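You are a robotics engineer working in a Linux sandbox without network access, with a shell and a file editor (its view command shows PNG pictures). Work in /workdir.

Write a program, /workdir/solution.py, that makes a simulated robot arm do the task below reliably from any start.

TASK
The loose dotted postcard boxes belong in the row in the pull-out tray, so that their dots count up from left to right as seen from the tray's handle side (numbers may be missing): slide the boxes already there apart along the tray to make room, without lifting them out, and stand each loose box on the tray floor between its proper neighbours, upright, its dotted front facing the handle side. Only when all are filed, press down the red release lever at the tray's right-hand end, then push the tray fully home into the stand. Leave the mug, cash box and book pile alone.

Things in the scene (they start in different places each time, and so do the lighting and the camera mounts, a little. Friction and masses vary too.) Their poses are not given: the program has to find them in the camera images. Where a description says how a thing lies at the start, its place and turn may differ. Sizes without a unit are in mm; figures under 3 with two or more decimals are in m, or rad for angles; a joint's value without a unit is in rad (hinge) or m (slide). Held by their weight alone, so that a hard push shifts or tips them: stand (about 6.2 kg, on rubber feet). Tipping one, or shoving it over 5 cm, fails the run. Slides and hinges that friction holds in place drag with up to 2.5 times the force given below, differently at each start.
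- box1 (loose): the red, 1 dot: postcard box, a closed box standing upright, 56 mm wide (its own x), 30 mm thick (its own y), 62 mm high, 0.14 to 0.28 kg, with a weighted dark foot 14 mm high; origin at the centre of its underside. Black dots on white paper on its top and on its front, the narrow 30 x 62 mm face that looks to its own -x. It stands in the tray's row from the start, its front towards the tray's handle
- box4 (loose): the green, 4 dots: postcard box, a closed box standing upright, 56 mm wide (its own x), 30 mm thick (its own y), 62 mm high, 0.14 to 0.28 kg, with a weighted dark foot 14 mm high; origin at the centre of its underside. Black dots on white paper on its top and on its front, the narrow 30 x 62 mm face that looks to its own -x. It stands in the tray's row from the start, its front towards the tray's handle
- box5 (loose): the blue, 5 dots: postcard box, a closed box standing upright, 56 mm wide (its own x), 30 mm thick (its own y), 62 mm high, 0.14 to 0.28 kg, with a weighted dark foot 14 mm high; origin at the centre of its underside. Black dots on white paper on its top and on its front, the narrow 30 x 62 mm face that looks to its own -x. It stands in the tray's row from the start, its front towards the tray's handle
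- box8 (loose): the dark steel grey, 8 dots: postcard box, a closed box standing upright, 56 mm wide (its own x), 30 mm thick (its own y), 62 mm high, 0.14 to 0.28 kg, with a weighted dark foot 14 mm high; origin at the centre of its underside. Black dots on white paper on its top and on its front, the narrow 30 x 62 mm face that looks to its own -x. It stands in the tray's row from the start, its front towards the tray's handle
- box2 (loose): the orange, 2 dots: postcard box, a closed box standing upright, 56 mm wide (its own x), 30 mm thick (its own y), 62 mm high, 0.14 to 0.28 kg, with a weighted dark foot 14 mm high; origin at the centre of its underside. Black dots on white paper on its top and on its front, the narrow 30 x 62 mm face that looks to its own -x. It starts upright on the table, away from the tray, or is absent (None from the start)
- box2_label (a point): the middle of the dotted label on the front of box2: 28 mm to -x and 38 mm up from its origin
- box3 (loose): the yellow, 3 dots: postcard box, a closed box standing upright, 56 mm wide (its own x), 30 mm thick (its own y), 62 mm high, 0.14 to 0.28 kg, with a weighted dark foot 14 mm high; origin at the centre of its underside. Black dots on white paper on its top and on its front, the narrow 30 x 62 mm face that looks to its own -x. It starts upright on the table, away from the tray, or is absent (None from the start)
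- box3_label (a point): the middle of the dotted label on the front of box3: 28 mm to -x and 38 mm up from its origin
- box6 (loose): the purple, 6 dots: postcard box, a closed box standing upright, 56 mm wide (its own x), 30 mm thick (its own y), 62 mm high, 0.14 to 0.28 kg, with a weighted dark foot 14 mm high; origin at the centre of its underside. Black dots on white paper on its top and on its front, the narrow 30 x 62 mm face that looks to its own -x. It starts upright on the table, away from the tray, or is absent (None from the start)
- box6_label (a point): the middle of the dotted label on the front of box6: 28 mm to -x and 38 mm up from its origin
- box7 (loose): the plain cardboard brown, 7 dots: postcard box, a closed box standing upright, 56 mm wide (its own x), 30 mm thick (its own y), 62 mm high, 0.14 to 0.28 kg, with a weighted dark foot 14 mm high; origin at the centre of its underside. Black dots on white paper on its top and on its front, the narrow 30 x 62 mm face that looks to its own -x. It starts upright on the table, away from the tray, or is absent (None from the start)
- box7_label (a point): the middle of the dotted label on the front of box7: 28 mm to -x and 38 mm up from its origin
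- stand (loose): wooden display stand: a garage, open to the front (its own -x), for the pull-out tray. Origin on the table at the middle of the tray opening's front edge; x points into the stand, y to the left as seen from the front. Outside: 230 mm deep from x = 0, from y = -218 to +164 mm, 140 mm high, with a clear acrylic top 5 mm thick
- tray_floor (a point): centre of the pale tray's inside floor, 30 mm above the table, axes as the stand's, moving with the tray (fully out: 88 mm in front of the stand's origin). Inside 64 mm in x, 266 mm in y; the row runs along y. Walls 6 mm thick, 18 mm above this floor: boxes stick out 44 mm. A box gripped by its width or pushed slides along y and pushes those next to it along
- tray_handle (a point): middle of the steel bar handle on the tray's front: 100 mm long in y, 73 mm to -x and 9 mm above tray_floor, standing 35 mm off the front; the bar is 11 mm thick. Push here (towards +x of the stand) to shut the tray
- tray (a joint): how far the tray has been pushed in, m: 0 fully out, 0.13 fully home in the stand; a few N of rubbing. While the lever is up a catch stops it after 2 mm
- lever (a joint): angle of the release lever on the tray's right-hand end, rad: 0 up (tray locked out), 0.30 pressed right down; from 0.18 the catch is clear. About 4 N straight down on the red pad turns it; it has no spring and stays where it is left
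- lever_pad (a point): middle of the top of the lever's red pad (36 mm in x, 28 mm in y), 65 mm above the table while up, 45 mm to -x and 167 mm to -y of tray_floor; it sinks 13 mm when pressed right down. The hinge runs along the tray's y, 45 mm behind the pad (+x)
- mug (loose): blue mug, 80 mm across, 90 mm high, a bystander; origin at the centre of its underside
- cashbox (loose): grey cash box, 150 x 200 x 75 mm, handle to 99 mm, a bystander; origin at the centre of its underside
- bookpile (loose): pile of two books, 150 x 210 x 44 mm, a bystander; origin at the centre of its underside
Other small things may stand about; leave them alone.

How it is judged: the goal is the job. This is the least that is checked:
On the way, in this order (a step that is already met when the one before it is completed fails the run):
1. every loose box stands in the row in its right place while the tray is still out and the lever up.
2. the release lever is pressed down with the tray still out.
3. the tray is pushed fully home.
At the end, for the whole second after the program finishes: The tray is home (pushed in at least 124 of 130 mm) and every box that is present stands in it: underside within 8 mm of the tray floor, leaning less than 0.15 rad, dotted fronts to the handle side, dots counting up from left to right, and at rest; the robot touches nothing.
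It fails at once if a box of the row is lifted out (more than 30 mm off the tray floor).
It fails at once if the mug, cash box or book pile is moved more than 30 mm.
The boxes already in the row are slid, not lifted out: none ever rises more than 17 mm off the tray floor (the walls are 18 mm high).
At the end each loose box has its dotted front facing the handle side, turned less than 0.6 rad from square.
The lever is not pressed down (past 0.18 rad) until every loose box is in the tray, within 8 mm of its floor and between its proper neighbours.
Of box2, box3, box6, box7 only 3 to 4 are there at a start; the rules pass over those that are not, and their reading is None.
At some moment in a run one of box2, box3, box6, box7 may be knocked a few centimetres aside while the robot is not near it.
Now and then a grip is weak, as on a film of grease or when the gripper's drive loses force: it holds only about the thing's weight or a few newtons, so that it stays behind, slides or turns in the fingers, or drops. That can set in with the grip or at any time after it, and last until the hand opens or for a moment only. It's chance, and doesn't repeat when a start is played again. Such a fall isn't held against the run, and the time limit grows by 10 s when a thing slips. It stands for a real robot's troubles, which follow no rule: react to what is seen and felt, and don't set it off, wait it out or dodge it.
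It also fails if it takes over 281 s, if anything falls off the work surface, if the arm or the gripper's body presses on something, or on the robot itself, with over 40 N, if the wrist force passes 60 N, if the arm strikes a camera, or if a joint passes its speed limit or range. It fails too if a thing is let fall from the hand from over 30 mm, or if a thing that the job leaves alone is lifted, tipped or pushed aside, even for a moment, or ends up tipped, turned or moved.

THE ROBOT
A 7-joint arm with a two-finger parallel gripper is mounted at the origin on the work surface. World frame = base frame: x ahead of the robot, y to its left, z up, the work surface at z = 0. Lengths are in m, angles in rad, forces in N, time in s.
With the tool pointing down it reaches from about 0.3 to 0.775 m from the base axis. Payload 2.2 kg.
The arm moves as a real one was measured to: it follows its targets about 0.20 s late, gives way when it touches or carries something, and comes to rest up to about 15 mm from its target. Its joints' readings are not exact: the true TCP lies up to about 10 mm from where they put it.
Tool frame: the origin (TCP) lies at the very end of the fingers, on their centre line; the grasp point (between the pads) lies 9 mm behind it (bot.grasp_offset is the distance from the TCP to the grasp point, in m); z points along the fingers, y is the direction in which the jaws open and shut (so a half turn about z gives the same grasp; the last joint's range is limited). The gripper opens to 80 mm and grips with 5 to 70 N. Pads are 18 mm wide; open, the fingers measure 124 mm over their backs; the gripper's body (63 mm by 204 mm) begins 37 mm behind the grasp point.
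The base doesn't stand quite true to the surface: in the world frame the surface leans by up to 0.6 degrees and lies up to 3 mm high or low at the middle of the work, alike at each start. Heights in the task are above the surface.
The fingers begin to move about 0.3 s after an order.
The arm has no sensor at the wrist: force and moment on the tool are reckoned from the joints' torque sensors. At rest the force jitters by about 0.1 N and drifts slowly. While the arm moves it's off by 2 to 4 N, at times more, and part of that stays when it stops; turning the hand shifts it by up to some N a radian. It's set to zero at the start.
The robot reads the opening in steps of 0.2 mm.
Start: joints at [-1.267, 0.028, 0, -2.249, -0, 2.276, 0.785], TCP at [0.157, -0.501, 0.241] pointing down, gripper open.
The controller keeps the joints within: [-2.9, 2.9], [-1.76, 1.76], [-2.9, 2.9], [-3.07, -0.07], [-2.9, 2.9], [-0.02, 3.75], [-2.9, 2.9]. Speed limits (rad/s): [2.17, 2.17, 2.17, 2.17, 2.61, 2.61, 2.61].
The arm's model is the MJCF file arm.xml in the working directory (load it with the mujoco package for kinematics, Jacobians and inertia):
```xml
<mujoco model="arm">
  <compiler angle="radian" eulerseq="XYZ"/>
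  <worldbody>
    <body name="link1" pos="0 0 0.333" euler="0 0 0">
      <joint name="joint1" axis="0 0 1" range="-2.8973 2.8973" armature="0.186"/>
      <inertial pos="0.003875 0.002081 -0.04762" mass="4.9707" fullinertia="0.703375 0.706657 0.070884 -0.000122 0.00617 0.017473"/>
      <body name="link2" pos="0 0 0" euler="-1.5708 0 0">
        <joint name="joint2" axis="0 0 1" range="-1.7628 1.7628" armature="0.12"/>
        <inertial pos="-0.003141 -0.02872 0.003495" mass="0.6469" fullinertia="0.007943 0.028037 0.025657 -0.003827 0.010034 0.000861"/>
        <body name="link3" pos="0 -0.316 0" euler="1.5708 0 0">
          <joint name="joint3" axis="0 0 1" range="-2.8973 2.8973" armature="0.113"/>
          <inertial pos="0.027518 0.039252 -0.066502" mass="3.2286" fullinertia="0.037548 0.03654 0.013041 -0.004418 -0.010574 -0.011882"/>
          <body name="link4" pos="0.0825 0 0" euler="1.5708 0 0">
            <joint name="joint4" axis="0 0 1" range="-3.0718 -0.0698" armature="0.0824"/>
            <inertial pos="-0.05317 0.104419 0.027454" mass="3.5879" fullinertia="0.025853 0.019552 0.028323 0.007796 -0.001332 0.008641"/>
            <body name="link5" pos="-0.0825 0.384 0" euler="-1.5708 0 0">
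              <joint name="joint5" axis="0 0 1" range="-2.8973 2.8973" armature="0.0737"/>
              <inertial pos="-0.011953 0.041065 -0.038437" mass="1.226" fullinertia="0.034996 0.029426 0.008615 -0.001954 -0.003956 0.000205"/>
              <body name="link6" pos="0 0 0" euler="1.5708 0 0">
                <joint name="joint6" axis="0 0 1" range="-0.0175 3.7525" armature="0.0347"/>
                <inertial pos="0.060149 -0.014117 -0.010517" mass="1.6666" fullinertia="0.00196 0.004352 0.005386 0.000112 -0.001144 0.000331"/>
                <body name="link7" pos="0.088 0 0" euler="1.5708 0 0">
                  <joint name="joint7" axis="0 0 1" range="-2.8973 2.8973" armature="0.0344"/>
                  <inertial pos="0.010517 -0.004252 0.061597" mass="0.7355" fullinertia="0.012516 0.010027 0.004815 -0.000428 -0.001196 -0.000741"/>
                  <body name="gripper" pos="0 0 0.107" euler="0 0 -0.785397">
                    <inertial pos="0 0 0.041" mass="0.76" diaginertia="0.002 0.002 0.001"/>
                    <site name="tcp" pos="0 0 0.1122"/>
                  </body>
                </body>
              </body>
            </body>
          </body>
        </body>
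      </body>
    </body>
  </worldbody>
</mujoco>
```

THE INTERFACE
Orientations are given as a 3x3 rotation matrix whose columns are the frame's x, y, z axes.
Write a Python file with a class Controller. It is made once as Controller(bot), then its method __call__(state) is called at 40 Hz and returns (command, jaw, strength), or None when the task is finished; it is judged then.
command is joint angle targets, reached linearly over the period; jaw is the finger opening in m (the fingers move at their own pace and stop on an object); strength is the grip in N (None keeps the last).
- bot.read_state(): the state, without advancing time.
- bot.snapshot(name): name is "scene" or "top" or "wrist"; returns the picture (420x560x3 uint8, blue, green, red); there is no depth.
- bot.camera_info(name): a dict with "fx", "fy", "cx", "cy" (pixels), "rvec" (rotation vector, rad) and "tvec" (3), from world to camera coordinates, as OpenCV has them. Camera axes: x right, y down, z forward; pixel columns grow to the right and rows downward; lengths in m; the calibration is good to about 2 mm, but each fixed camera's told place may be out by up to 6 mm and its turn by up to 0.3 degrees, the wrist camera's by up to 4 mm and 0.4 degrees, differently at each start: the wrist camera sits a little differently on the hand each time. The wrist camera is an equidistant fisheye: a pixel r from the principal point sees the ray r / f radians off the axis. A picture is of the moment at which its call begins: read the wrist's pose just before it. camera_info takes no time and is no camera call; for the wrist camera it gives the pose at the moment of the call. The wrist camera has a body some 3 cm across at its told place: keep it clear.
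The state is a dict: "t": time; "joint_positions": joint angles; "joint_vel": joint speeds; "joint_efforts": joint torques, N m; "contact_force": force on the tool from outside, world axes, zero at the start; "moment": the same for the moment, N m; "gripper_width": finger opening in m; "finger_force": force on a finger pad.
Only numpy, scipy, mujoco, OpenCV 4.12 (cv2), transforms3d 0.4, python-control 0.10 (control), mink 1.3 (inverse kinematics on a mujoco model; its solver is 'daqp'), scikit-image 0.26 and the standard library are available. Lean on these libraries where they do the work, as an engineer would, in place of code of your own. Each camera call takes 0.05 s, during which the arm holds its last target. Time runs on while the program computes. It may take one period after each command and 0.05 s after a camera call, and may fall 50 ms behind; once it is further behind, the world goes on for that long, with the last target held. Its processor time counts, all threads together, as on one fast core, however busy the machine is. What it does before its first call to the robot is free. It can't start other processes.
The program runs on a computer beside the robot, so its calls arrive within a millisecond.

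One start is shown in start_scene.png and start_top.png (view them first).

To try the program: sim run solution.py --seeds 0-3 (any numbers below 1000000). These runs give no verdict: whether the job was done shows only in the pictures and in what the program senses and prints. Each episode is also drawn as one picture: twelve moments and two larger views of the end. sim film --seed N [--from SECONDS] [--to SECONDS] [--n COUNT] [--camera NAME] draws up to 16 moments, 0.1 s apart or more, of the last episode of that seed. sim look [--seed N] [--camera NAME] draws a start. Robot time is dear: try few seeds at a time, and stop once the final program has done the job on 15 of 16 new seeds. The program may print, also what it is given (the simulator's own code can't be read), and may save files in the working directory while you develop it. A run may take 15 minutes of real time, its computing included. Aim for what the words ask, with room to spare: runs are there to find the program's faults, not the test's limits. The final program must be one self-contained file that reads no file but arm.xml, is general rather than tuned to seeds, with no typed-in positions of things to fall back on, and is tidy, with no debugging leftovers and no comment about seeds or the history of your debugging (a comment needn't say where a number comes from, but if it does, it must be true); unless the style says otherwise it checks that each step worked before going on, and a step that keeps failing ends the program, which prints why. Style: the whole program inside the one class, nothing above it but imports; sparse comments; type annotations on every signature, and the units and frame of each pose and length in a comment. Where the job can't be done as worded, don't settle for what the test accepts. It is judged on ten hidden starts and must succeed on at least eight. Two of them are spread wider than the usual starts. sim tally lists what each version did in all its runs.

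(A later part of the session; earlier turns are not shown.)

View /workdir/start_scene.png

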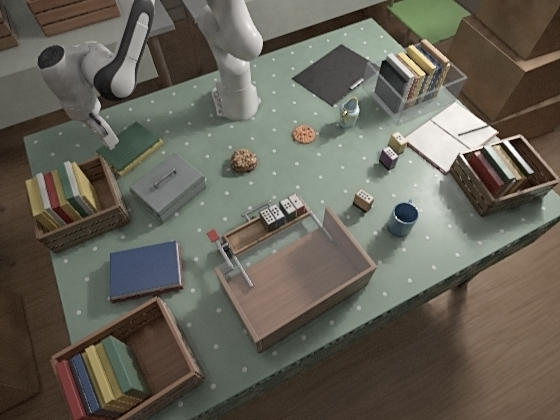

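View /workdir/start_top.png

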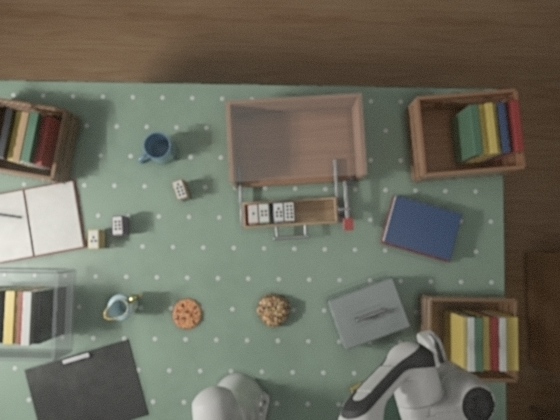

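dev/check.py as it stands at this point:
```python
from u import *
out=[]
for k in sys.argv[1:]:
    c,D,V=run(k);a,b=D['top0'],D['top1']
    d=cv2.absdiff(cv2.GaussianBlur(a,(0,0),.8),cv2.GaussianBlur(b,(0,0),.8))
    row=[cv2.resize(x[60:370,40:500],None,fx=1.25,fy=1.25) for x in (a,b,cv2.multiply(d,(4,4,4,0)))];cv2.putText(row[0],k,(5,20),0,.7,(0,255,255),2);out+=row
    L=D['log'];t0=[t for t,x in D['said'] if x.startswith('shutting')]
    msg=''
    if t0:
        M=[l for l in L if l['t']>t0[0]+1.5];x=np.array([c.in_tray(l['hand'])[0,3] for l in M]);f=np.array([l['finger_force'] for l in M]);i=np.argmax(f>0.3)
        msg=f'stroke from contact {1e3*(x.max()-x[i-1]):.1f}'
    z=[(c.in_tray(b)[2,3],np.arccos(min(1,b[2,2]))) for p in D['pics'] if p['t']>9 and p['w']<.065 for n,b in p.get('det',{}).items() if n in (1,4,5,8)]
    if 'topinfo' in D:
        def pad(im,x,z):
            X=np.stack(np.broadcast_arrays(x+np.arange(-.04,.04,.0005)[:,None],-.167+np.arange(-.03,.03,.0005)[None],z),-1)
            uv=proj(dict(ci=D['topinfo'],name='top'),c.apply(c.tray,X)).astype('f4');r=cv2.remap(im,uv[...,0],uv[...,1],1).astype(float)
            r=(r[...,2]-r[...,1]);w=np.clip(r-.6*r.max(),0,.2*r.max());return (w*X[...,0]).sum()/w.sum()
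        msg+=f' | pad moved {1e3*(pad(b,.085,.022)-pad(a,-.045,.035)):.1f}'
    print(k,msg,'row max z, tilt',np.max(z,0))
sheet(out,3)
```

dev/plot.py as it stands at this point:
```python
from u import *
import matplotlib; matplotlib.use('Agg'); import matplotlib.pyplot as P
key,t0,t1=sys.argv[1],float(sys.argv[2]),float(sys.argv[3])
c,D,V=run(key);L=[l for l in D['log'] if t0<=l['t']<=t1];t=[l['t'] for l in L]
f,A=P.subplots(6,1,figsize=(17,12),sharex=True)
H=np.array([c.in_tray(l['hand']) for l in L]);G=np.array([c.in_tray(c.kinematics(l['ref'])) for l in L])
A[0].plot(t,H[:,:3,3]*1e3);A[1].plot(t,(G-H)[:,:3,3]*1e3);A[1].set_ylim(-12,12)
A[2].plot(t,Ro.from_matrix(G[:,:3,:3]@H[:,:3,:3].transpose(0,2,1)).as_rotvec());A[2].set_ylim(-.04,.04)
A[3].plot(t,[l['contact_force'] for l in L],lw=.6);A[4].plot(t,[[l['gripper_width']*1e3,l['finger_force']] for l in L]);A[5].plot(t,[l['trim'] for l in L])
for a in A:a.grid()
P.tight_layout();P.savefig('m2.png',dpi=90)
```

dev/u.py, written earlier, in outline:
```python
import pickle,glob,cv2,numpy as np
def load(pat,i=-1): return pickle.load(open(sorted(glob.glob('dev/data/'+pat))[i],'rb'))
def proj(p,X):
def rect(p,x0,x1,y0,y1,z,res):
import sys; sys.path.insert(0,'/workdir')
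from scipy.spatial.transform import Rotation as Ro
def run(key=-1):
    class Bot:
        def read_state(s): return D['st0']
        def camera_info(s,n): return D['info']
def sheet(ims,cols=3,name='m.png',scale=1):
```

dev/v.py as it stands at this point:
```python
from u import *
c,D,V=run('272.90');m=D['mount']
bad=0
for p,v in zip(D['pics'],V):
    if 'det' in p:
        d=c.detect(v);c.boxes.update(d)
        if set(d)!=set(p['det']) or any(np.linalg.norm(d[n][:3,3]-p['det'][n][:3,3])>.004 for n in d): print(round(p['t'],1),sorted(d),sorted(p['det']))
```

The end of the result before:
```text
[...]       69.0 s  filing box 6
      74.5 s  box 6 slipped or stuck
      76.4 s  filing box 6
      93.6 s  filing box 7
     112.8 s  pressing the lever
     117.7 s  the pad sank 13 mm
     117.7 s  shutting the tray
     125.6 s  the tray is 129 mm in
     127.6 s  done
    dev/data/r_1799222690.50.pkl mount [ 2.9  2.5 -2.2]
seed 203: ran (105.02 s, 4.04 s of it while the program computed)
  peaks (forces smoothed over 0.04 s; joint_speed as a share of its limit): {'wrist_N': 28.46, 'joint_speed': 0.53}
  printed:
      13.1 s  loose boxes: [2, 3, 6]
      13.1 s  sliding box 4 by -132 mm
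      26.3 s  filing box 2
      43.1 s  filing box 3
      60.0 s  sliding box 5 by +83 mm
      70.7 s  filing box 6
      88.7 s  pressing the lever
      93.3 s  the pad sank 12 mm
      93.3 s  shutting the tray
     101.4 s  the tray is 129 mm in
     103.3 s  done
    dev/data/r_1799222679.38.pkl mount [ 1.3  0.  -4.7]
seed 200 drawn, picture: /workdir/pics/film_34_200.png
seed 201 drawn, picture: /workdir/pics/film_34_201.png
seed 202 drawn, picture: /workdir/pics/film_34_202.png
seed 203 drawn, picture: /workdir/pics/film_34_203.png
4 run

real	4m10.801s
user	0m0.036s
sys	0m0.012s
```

```bash
cd /workdir; python dev/check.py 726.37 661.25 690.50 679.38; python dev/plot.py 726.37 96 113; cat > dev/v.py <<'E'
from u import *
out=[]
for k in ('726.37','661.25','690.50','679.38','428.26','425.77'):
    c,D,V=run(k);im=np.mean([v.image for v in V[:4]],0).astype('u1')
    X=np.stack(np.broadcast_arrays(0.009,np.arange(-.06,.06,.00015)[None],np.arange(.01,-.035,-.00015)[:,None]),-1)
    uv=c.project(c.apply(np.linalg.inv(c.mount),X)).astype('f4');r=cv2.remap(im,uv[...,0],uv[...,1],2);r=(255*(r/255.)**.6).astype('u1')
    for y in (-.0492,.0492): cv2.line(r,(int((y+.06)/.00015),0),(int((y+.06)/.00015),330),(0,0,255))
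    for z in (-.0029,-.0173): cv2.line(r,(0,int((.01-z)/.00015)),(800,int((.01-z)/.00015)),(0,0,255))
    out.append(r)
    H=[c.raised_along(np.linalg.inv(p['hand'])@b,.062)[:3,3]*1e3 for p in D['pics'] if .054<p['w']<.057 for n,b in p.get('det',{}).items() if np.linalg.norm(c.raised_along(b,.062)[:3,3]-p['hand'][:3,3])<.02]
    print(k,np.median(H,0),D['tray'][:3,3])
sheet(out,2,'m3.png')
E
python dev/v.py
```

View /workdir/m.png

View /workdir/m2.png

View /workdir/m3.png

```text
726.37 stroke from contact 131.3 | pad moved 127.6 row max z, tilt [0.0029 0.0248]
661.25 stroke from contact 132.2 | pad moved 128.9 row max z, tilt [0.0024 0.025 ]
690.50 stroke from contact 132.3 | pad moved 129.0 row max z, tilt [0.0019 0.0508]
679.38 stroke from contact 131.1 | pad moved 128.9 row max z, tilt [0.0024 0.0523]
726.37 [  2.7875   0.1745 -15.0019] [ 0.5155 -0.1747  0.0304]
661.25 [  2.0489   0.3624 -14.7039] [ 0.536  -0.1667  0.0317]
690.50 [  2.7371   0.2092 -15.039 ] [ 0.5718 -0.1838  0.0316]
679.38 [  3.3021   0.2408 -15.1001] [ 0.5529 -0.2303  0.0314]
428.26 [  3.3361   0.1461 -15.3131] [ 0.5556 -0.1328  0.0309]
425.77 [  2.8617   0.1896 -15.5586] [ 0.5154 -0.1084  0.0315]
```

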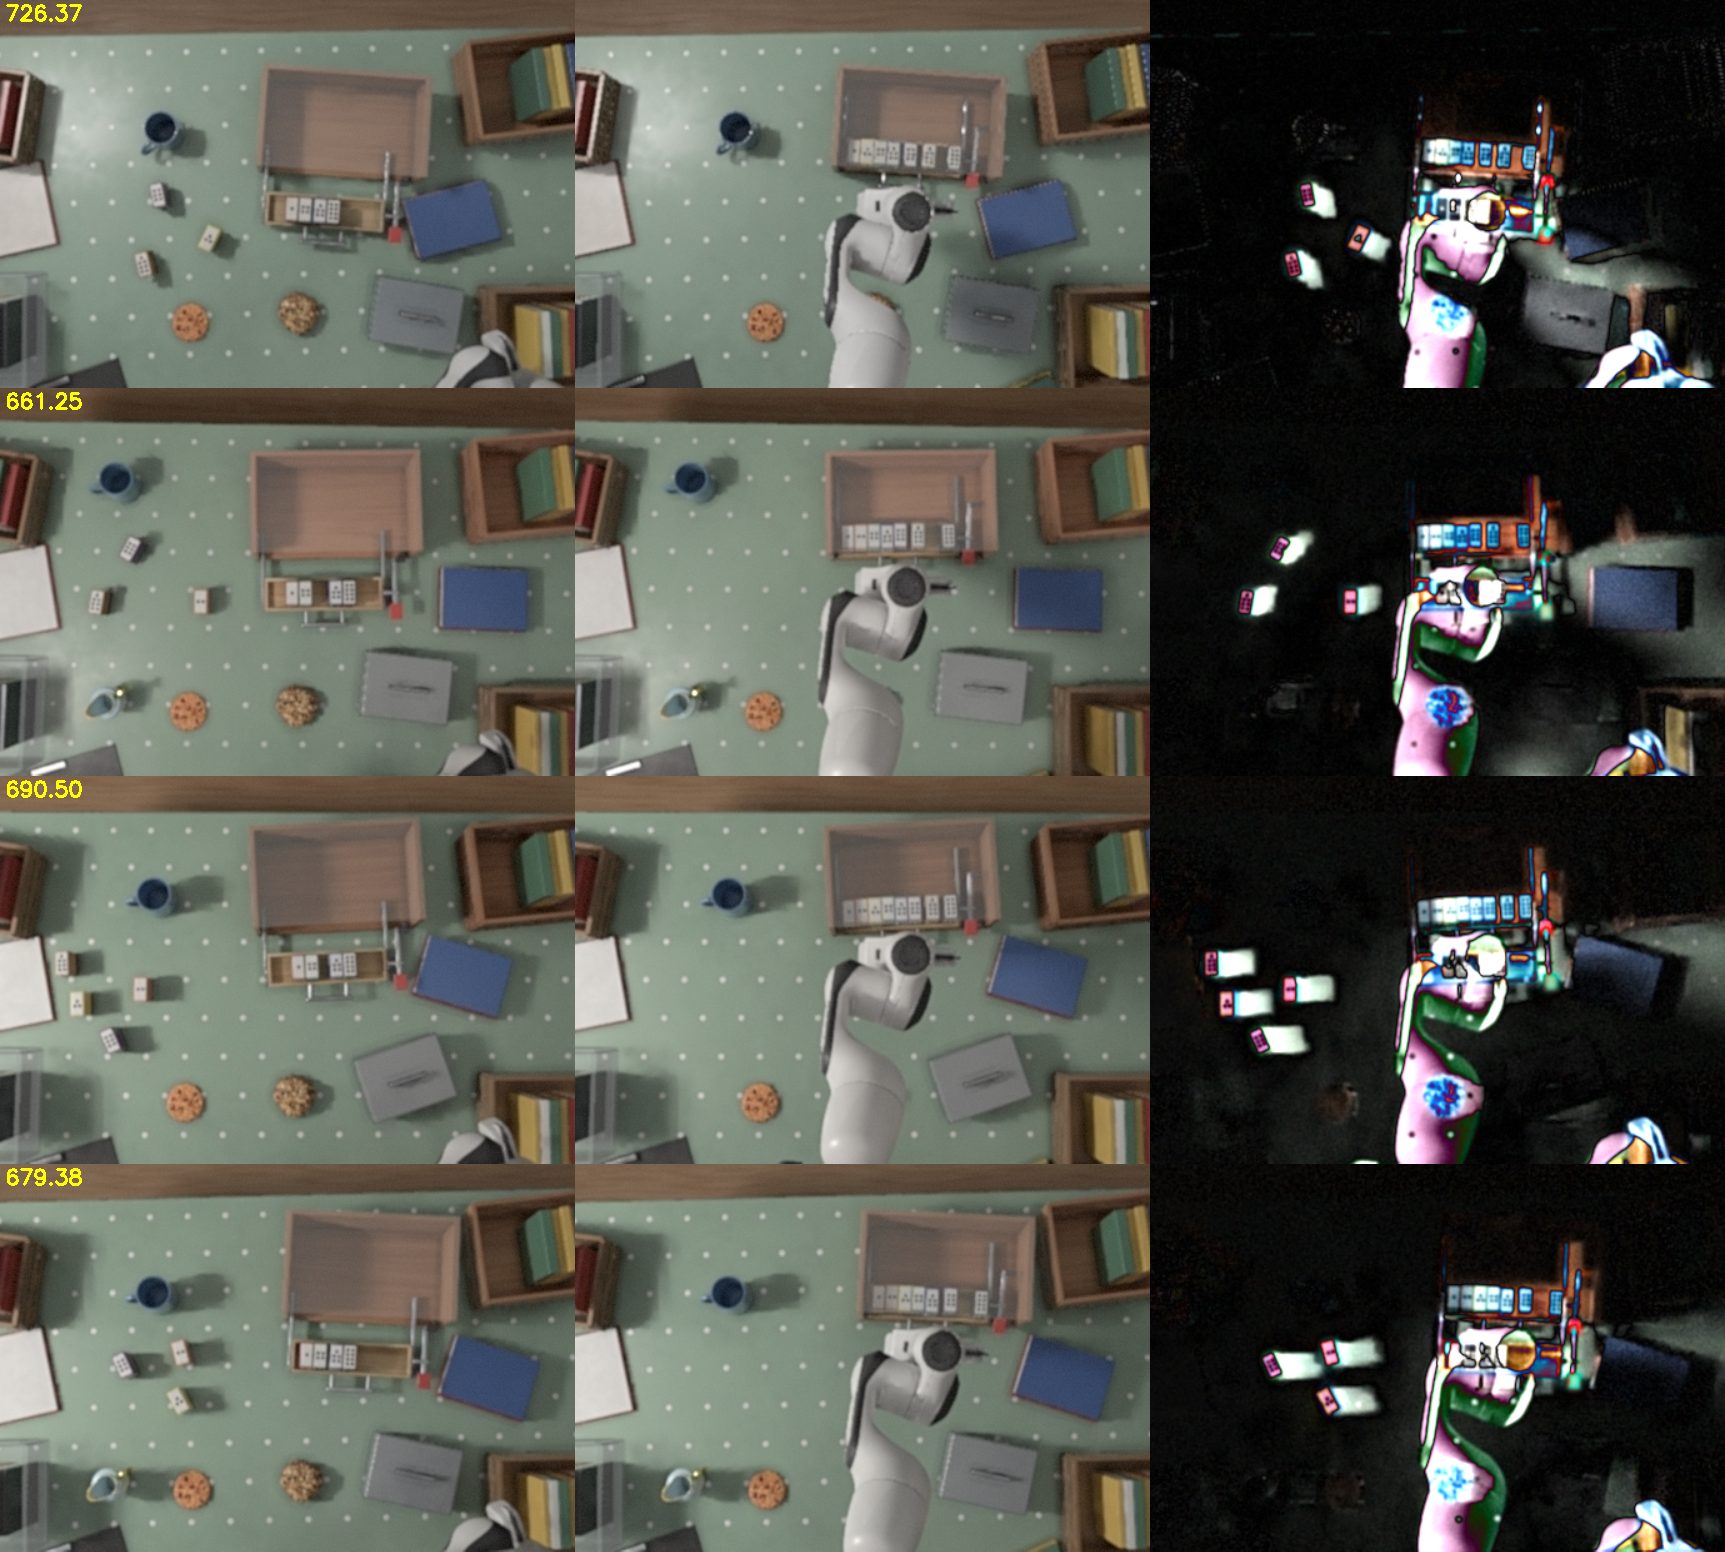

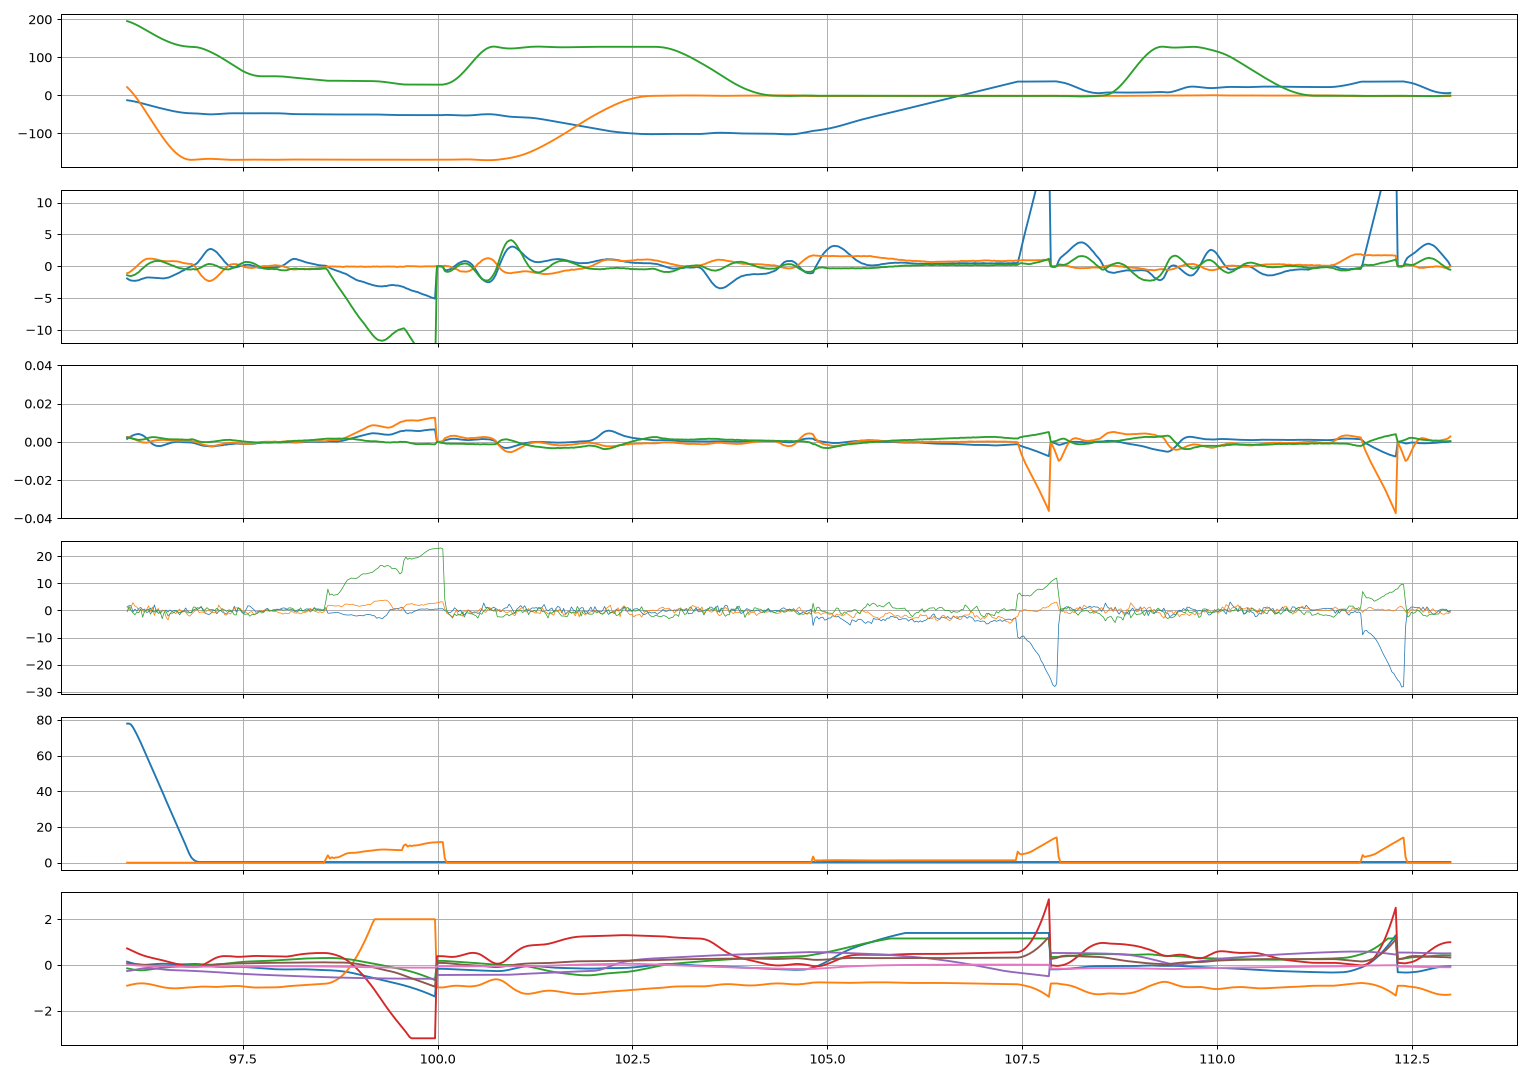

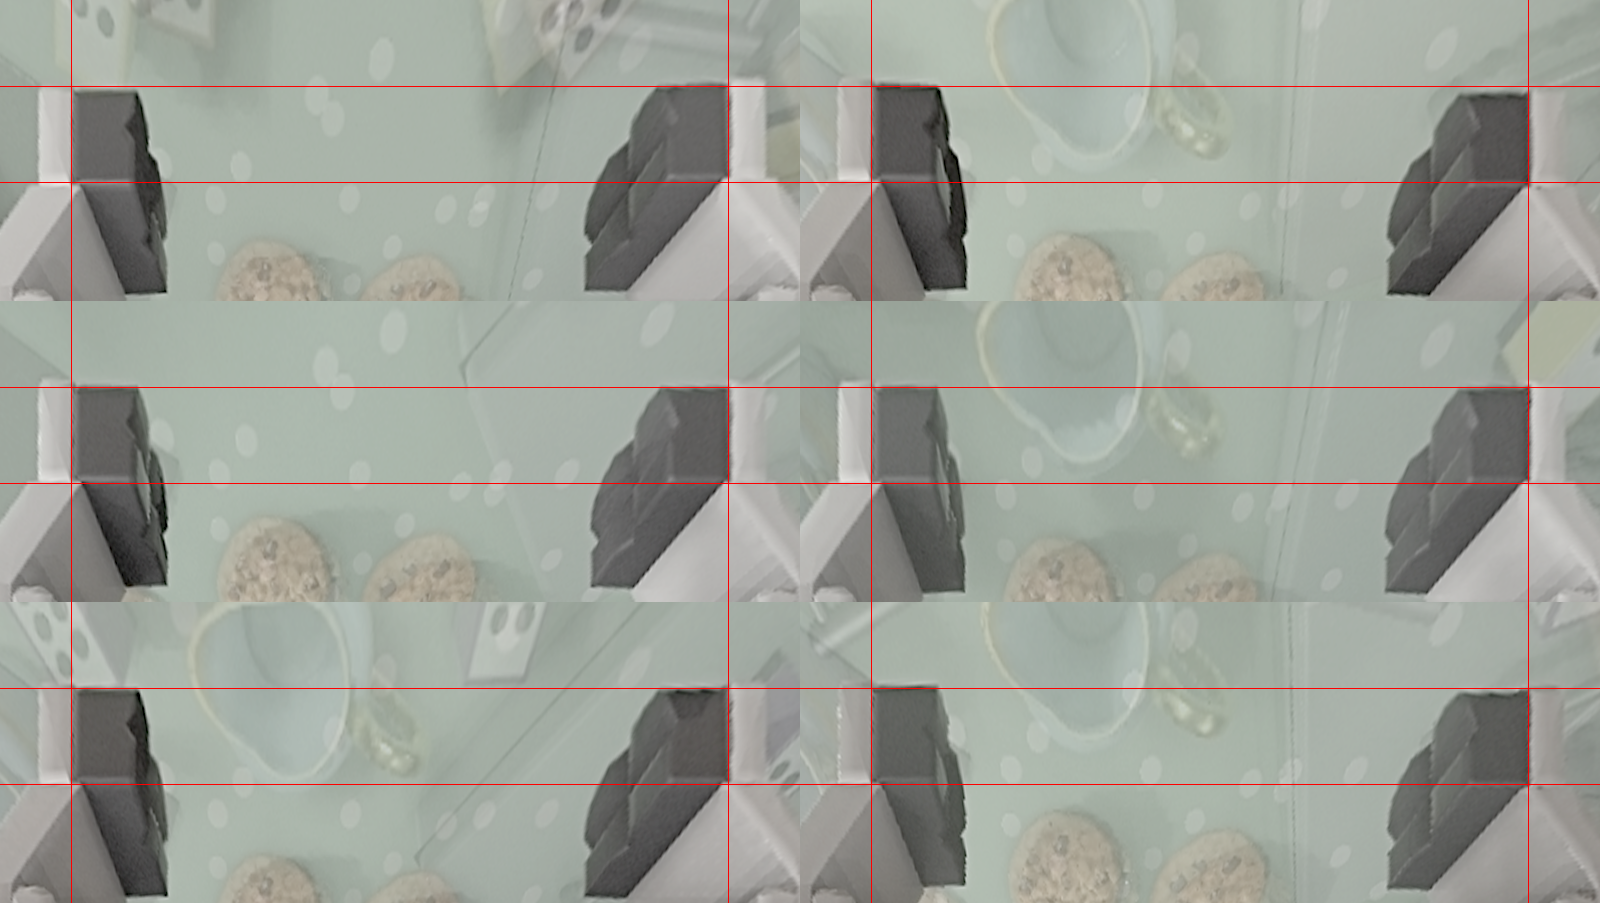

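```bash
cd /workdir; cat > dev/v.py <<'E'
from u import *
for k in ('726.37','661.25'):
    c,D,V=run(k);T=D['tray']
    for p,v in zip(D['pics'],V):
        if 'det' not in p or p['t']<9: continue
        c.tray=T;h=c.in_tray(v.hand)[:3,3]
        if abs(h[1])>.15: continue
        b={n:np.round(c.in_tray(c.raised_along(x,.062))[:3,3]*1e3,1).tolist() for n,x in p['det'].items() if n in (1,5)}
        c.view=v;ok=c.fit_tray((0,));print(k,round(p['t'],1),np.round(h*1e3),ok,round(1e3*(np.linalg.inv(T)@c.tray)[0,3],1),b)
E
python dev/v.py
```

```text
726.37 10.4 [ 71. 122. 268.] False 0.0 {1: [-7.3, 79.2, 57.0], 5: [-7.2, 13.2, 58.2]}
726.37 12.9 [-11.  38. 200.] True -7.2 {1: [-6.2, 79.5, 60.1], 5: [-6.3, 14.2, 62.4]}
726.37 14.5 [ -5.  47. 101.] False 0.0 {5: [-7.1, 16.6, 64.3], 1: [-7.1, 81.9, 63.0]}
726.37 17.5 [-6. 50. 51.] False 0.0 {1: [-7.7, 82.9, 64.0]}
726.37 24.0 [-12.  41. 201.] True -7.5 {5: [-5.4, -86.3, 63.7], 1: [-6.2, 79.4, 60.2]}
726.37 34.3 [-16.  35. 125.] False 0.0 {1: [-6.7, 81.3, 62.1]}
726.37 37.4 [-17.  37.  53.] False 0.0 {1: [-7.5, 82.6, 63.4]}
726.37 39.6 [-17.  37.  90.] False 0.0 {1: [-7.0, 81.9, 62.7]}
726.37 41.2 [-12.  41. 204.] True -0.0 {5: [-5.3, -86.1, 64.0], 1: [-6.1, 79.4, 60.3]}
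726.37 43.2 [ -4. -88. 100.] False 0.0 {5: [-7.8, -83.7, 64.2]}
726.37 46.5 [ -7. -86.  51.] False 0.0 {5: [-7.0, -82.7, 64.7]}
726.37 53.0 [-12.  41. 203.] True -5.1 {5: [-5.8, 26.0, 61.4], 1: [-6.2, 118.0, 59.9]}
726.37 70.1 [-14. -19. 126.] False 0.0 {5: [-7.1, 28.0, 62.3]}
726.37 72.9 [-14. -17.  53.] False 0.0 {5: [-7.8, 29.3, 63.7]}
726.37 75.7 [-14.  -5.  91.] False 0.0 {5: [-7.3, 28.6, 63.0]}
726.37 77.5 [ -8.  40. 202.] True -6.9 {1: [-6.3, 118.2, 59.1], 5: [-6.0, 26.3, 61.9]}
726.37 88.0 [-16. -58. 129.] False 0.0 {5: [-7.6, 27.8, 61.1]}
726.37 91.6 [-16. -57.  54.] False 0.0 {}
726.37 93.6 [-17. -56.  91.] False 0.0 {5: [-7.6, 28.9, 61.6]}
726.37 95.5 [-12.  41. 200.] True 0.0 {5: [-5.6, 25.9, 61.0], 1: [-6.0, 118.2, 59.5]}
661.25 10.4 [ 63. 106. 267.] True 5.4 {1: [-2.6, 75.0, 57.1], 5: [-2.7, -27.7, 59.2]}
661.25 13.1 [ -5.  37. 200.] True -0.1 {1: [0.3, 75.9, 59.9], 5: [0.1, -25.8, 62.8]}
661.25 14.7 [  2.  44. 101.] False 0.0 {1: [-1.3, 78.2, 62.6]}
661.25 17.8 [-0. 46. 50.] False 0.0 {1: [-2.0, 79.0, 63.1]}
661.25 24.1 [ -6.  41. 200.] True -0.1 {5: [-0.6, -86.5, 63.5], 1: [0.3, 76.0, 60.4]}
661.25 39.8 [ -9.  32. 126.] False 0.0 {1: [-0.6, 77.4, 61.5]}
661.25 42.6 [-10.  34.  53.] False 0.0 {1: [-1.8, 78.6, 62.7]}
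661.25 44.8 [-11.  33.  90.] False 0.0 {1: [-1.2, 78.1, 62.4]}
661.25 46.6 [ -4.  41. 203.] True -0.0 {5: [-0.4, -87.0, 62.9], 1: [0.4, 75.9, 60.6]}
661.25 48.7 [  0. -89.  99.] True -2.0 {5: [-2.5, -84.0, 63.6]}
661.25 51.7 [ -1. -86.  50.] False 0.0 {5: [-1.8, -83.0, 64.2]}
661.25 58.1 [ -5.  41. 203.] True 0.0 {1: [0.8, 118.6, 58.8], 5: [-0.0, 26.6, 61.1]}
661.25 71.2 [ -8. -16. 130.] False 0.0 {5: [-1.3, 28.0, 61.2]}
661.25 74.0 [ -8. -15.  57.] False 0.0 {5: [-2.4, 29.6, 62.8]}
661.25 76.8 [-9. -3. 96.] True -1.7 {5: [-1.7, 28.9, 62.4]}
661.25 78.6 [ -5.  40. 199.] True -0.0 {5: [0.0, 26.7, 60.7], 1: [0.8, 118.7, 58.4]}
661.25 90.1 [ -9. -48. 128.] False 0.0 {5: [-1.3, 28.7, 61.0]}
661.25 92.5 [ -9. -45.  53.] False 0.0 {5: [-2.2, 30.1, 62.2]}
661.25 94.5 [-10. -45.  91.] False 0.0 {5: [-1.8, 29.3, 61.8]}
661.25 96.4 [ -5.  40. 199.] True -0.0 {5: [-0.0, 26.8, 61.1], 1: [0.6, 118.6, 59.5]}
```

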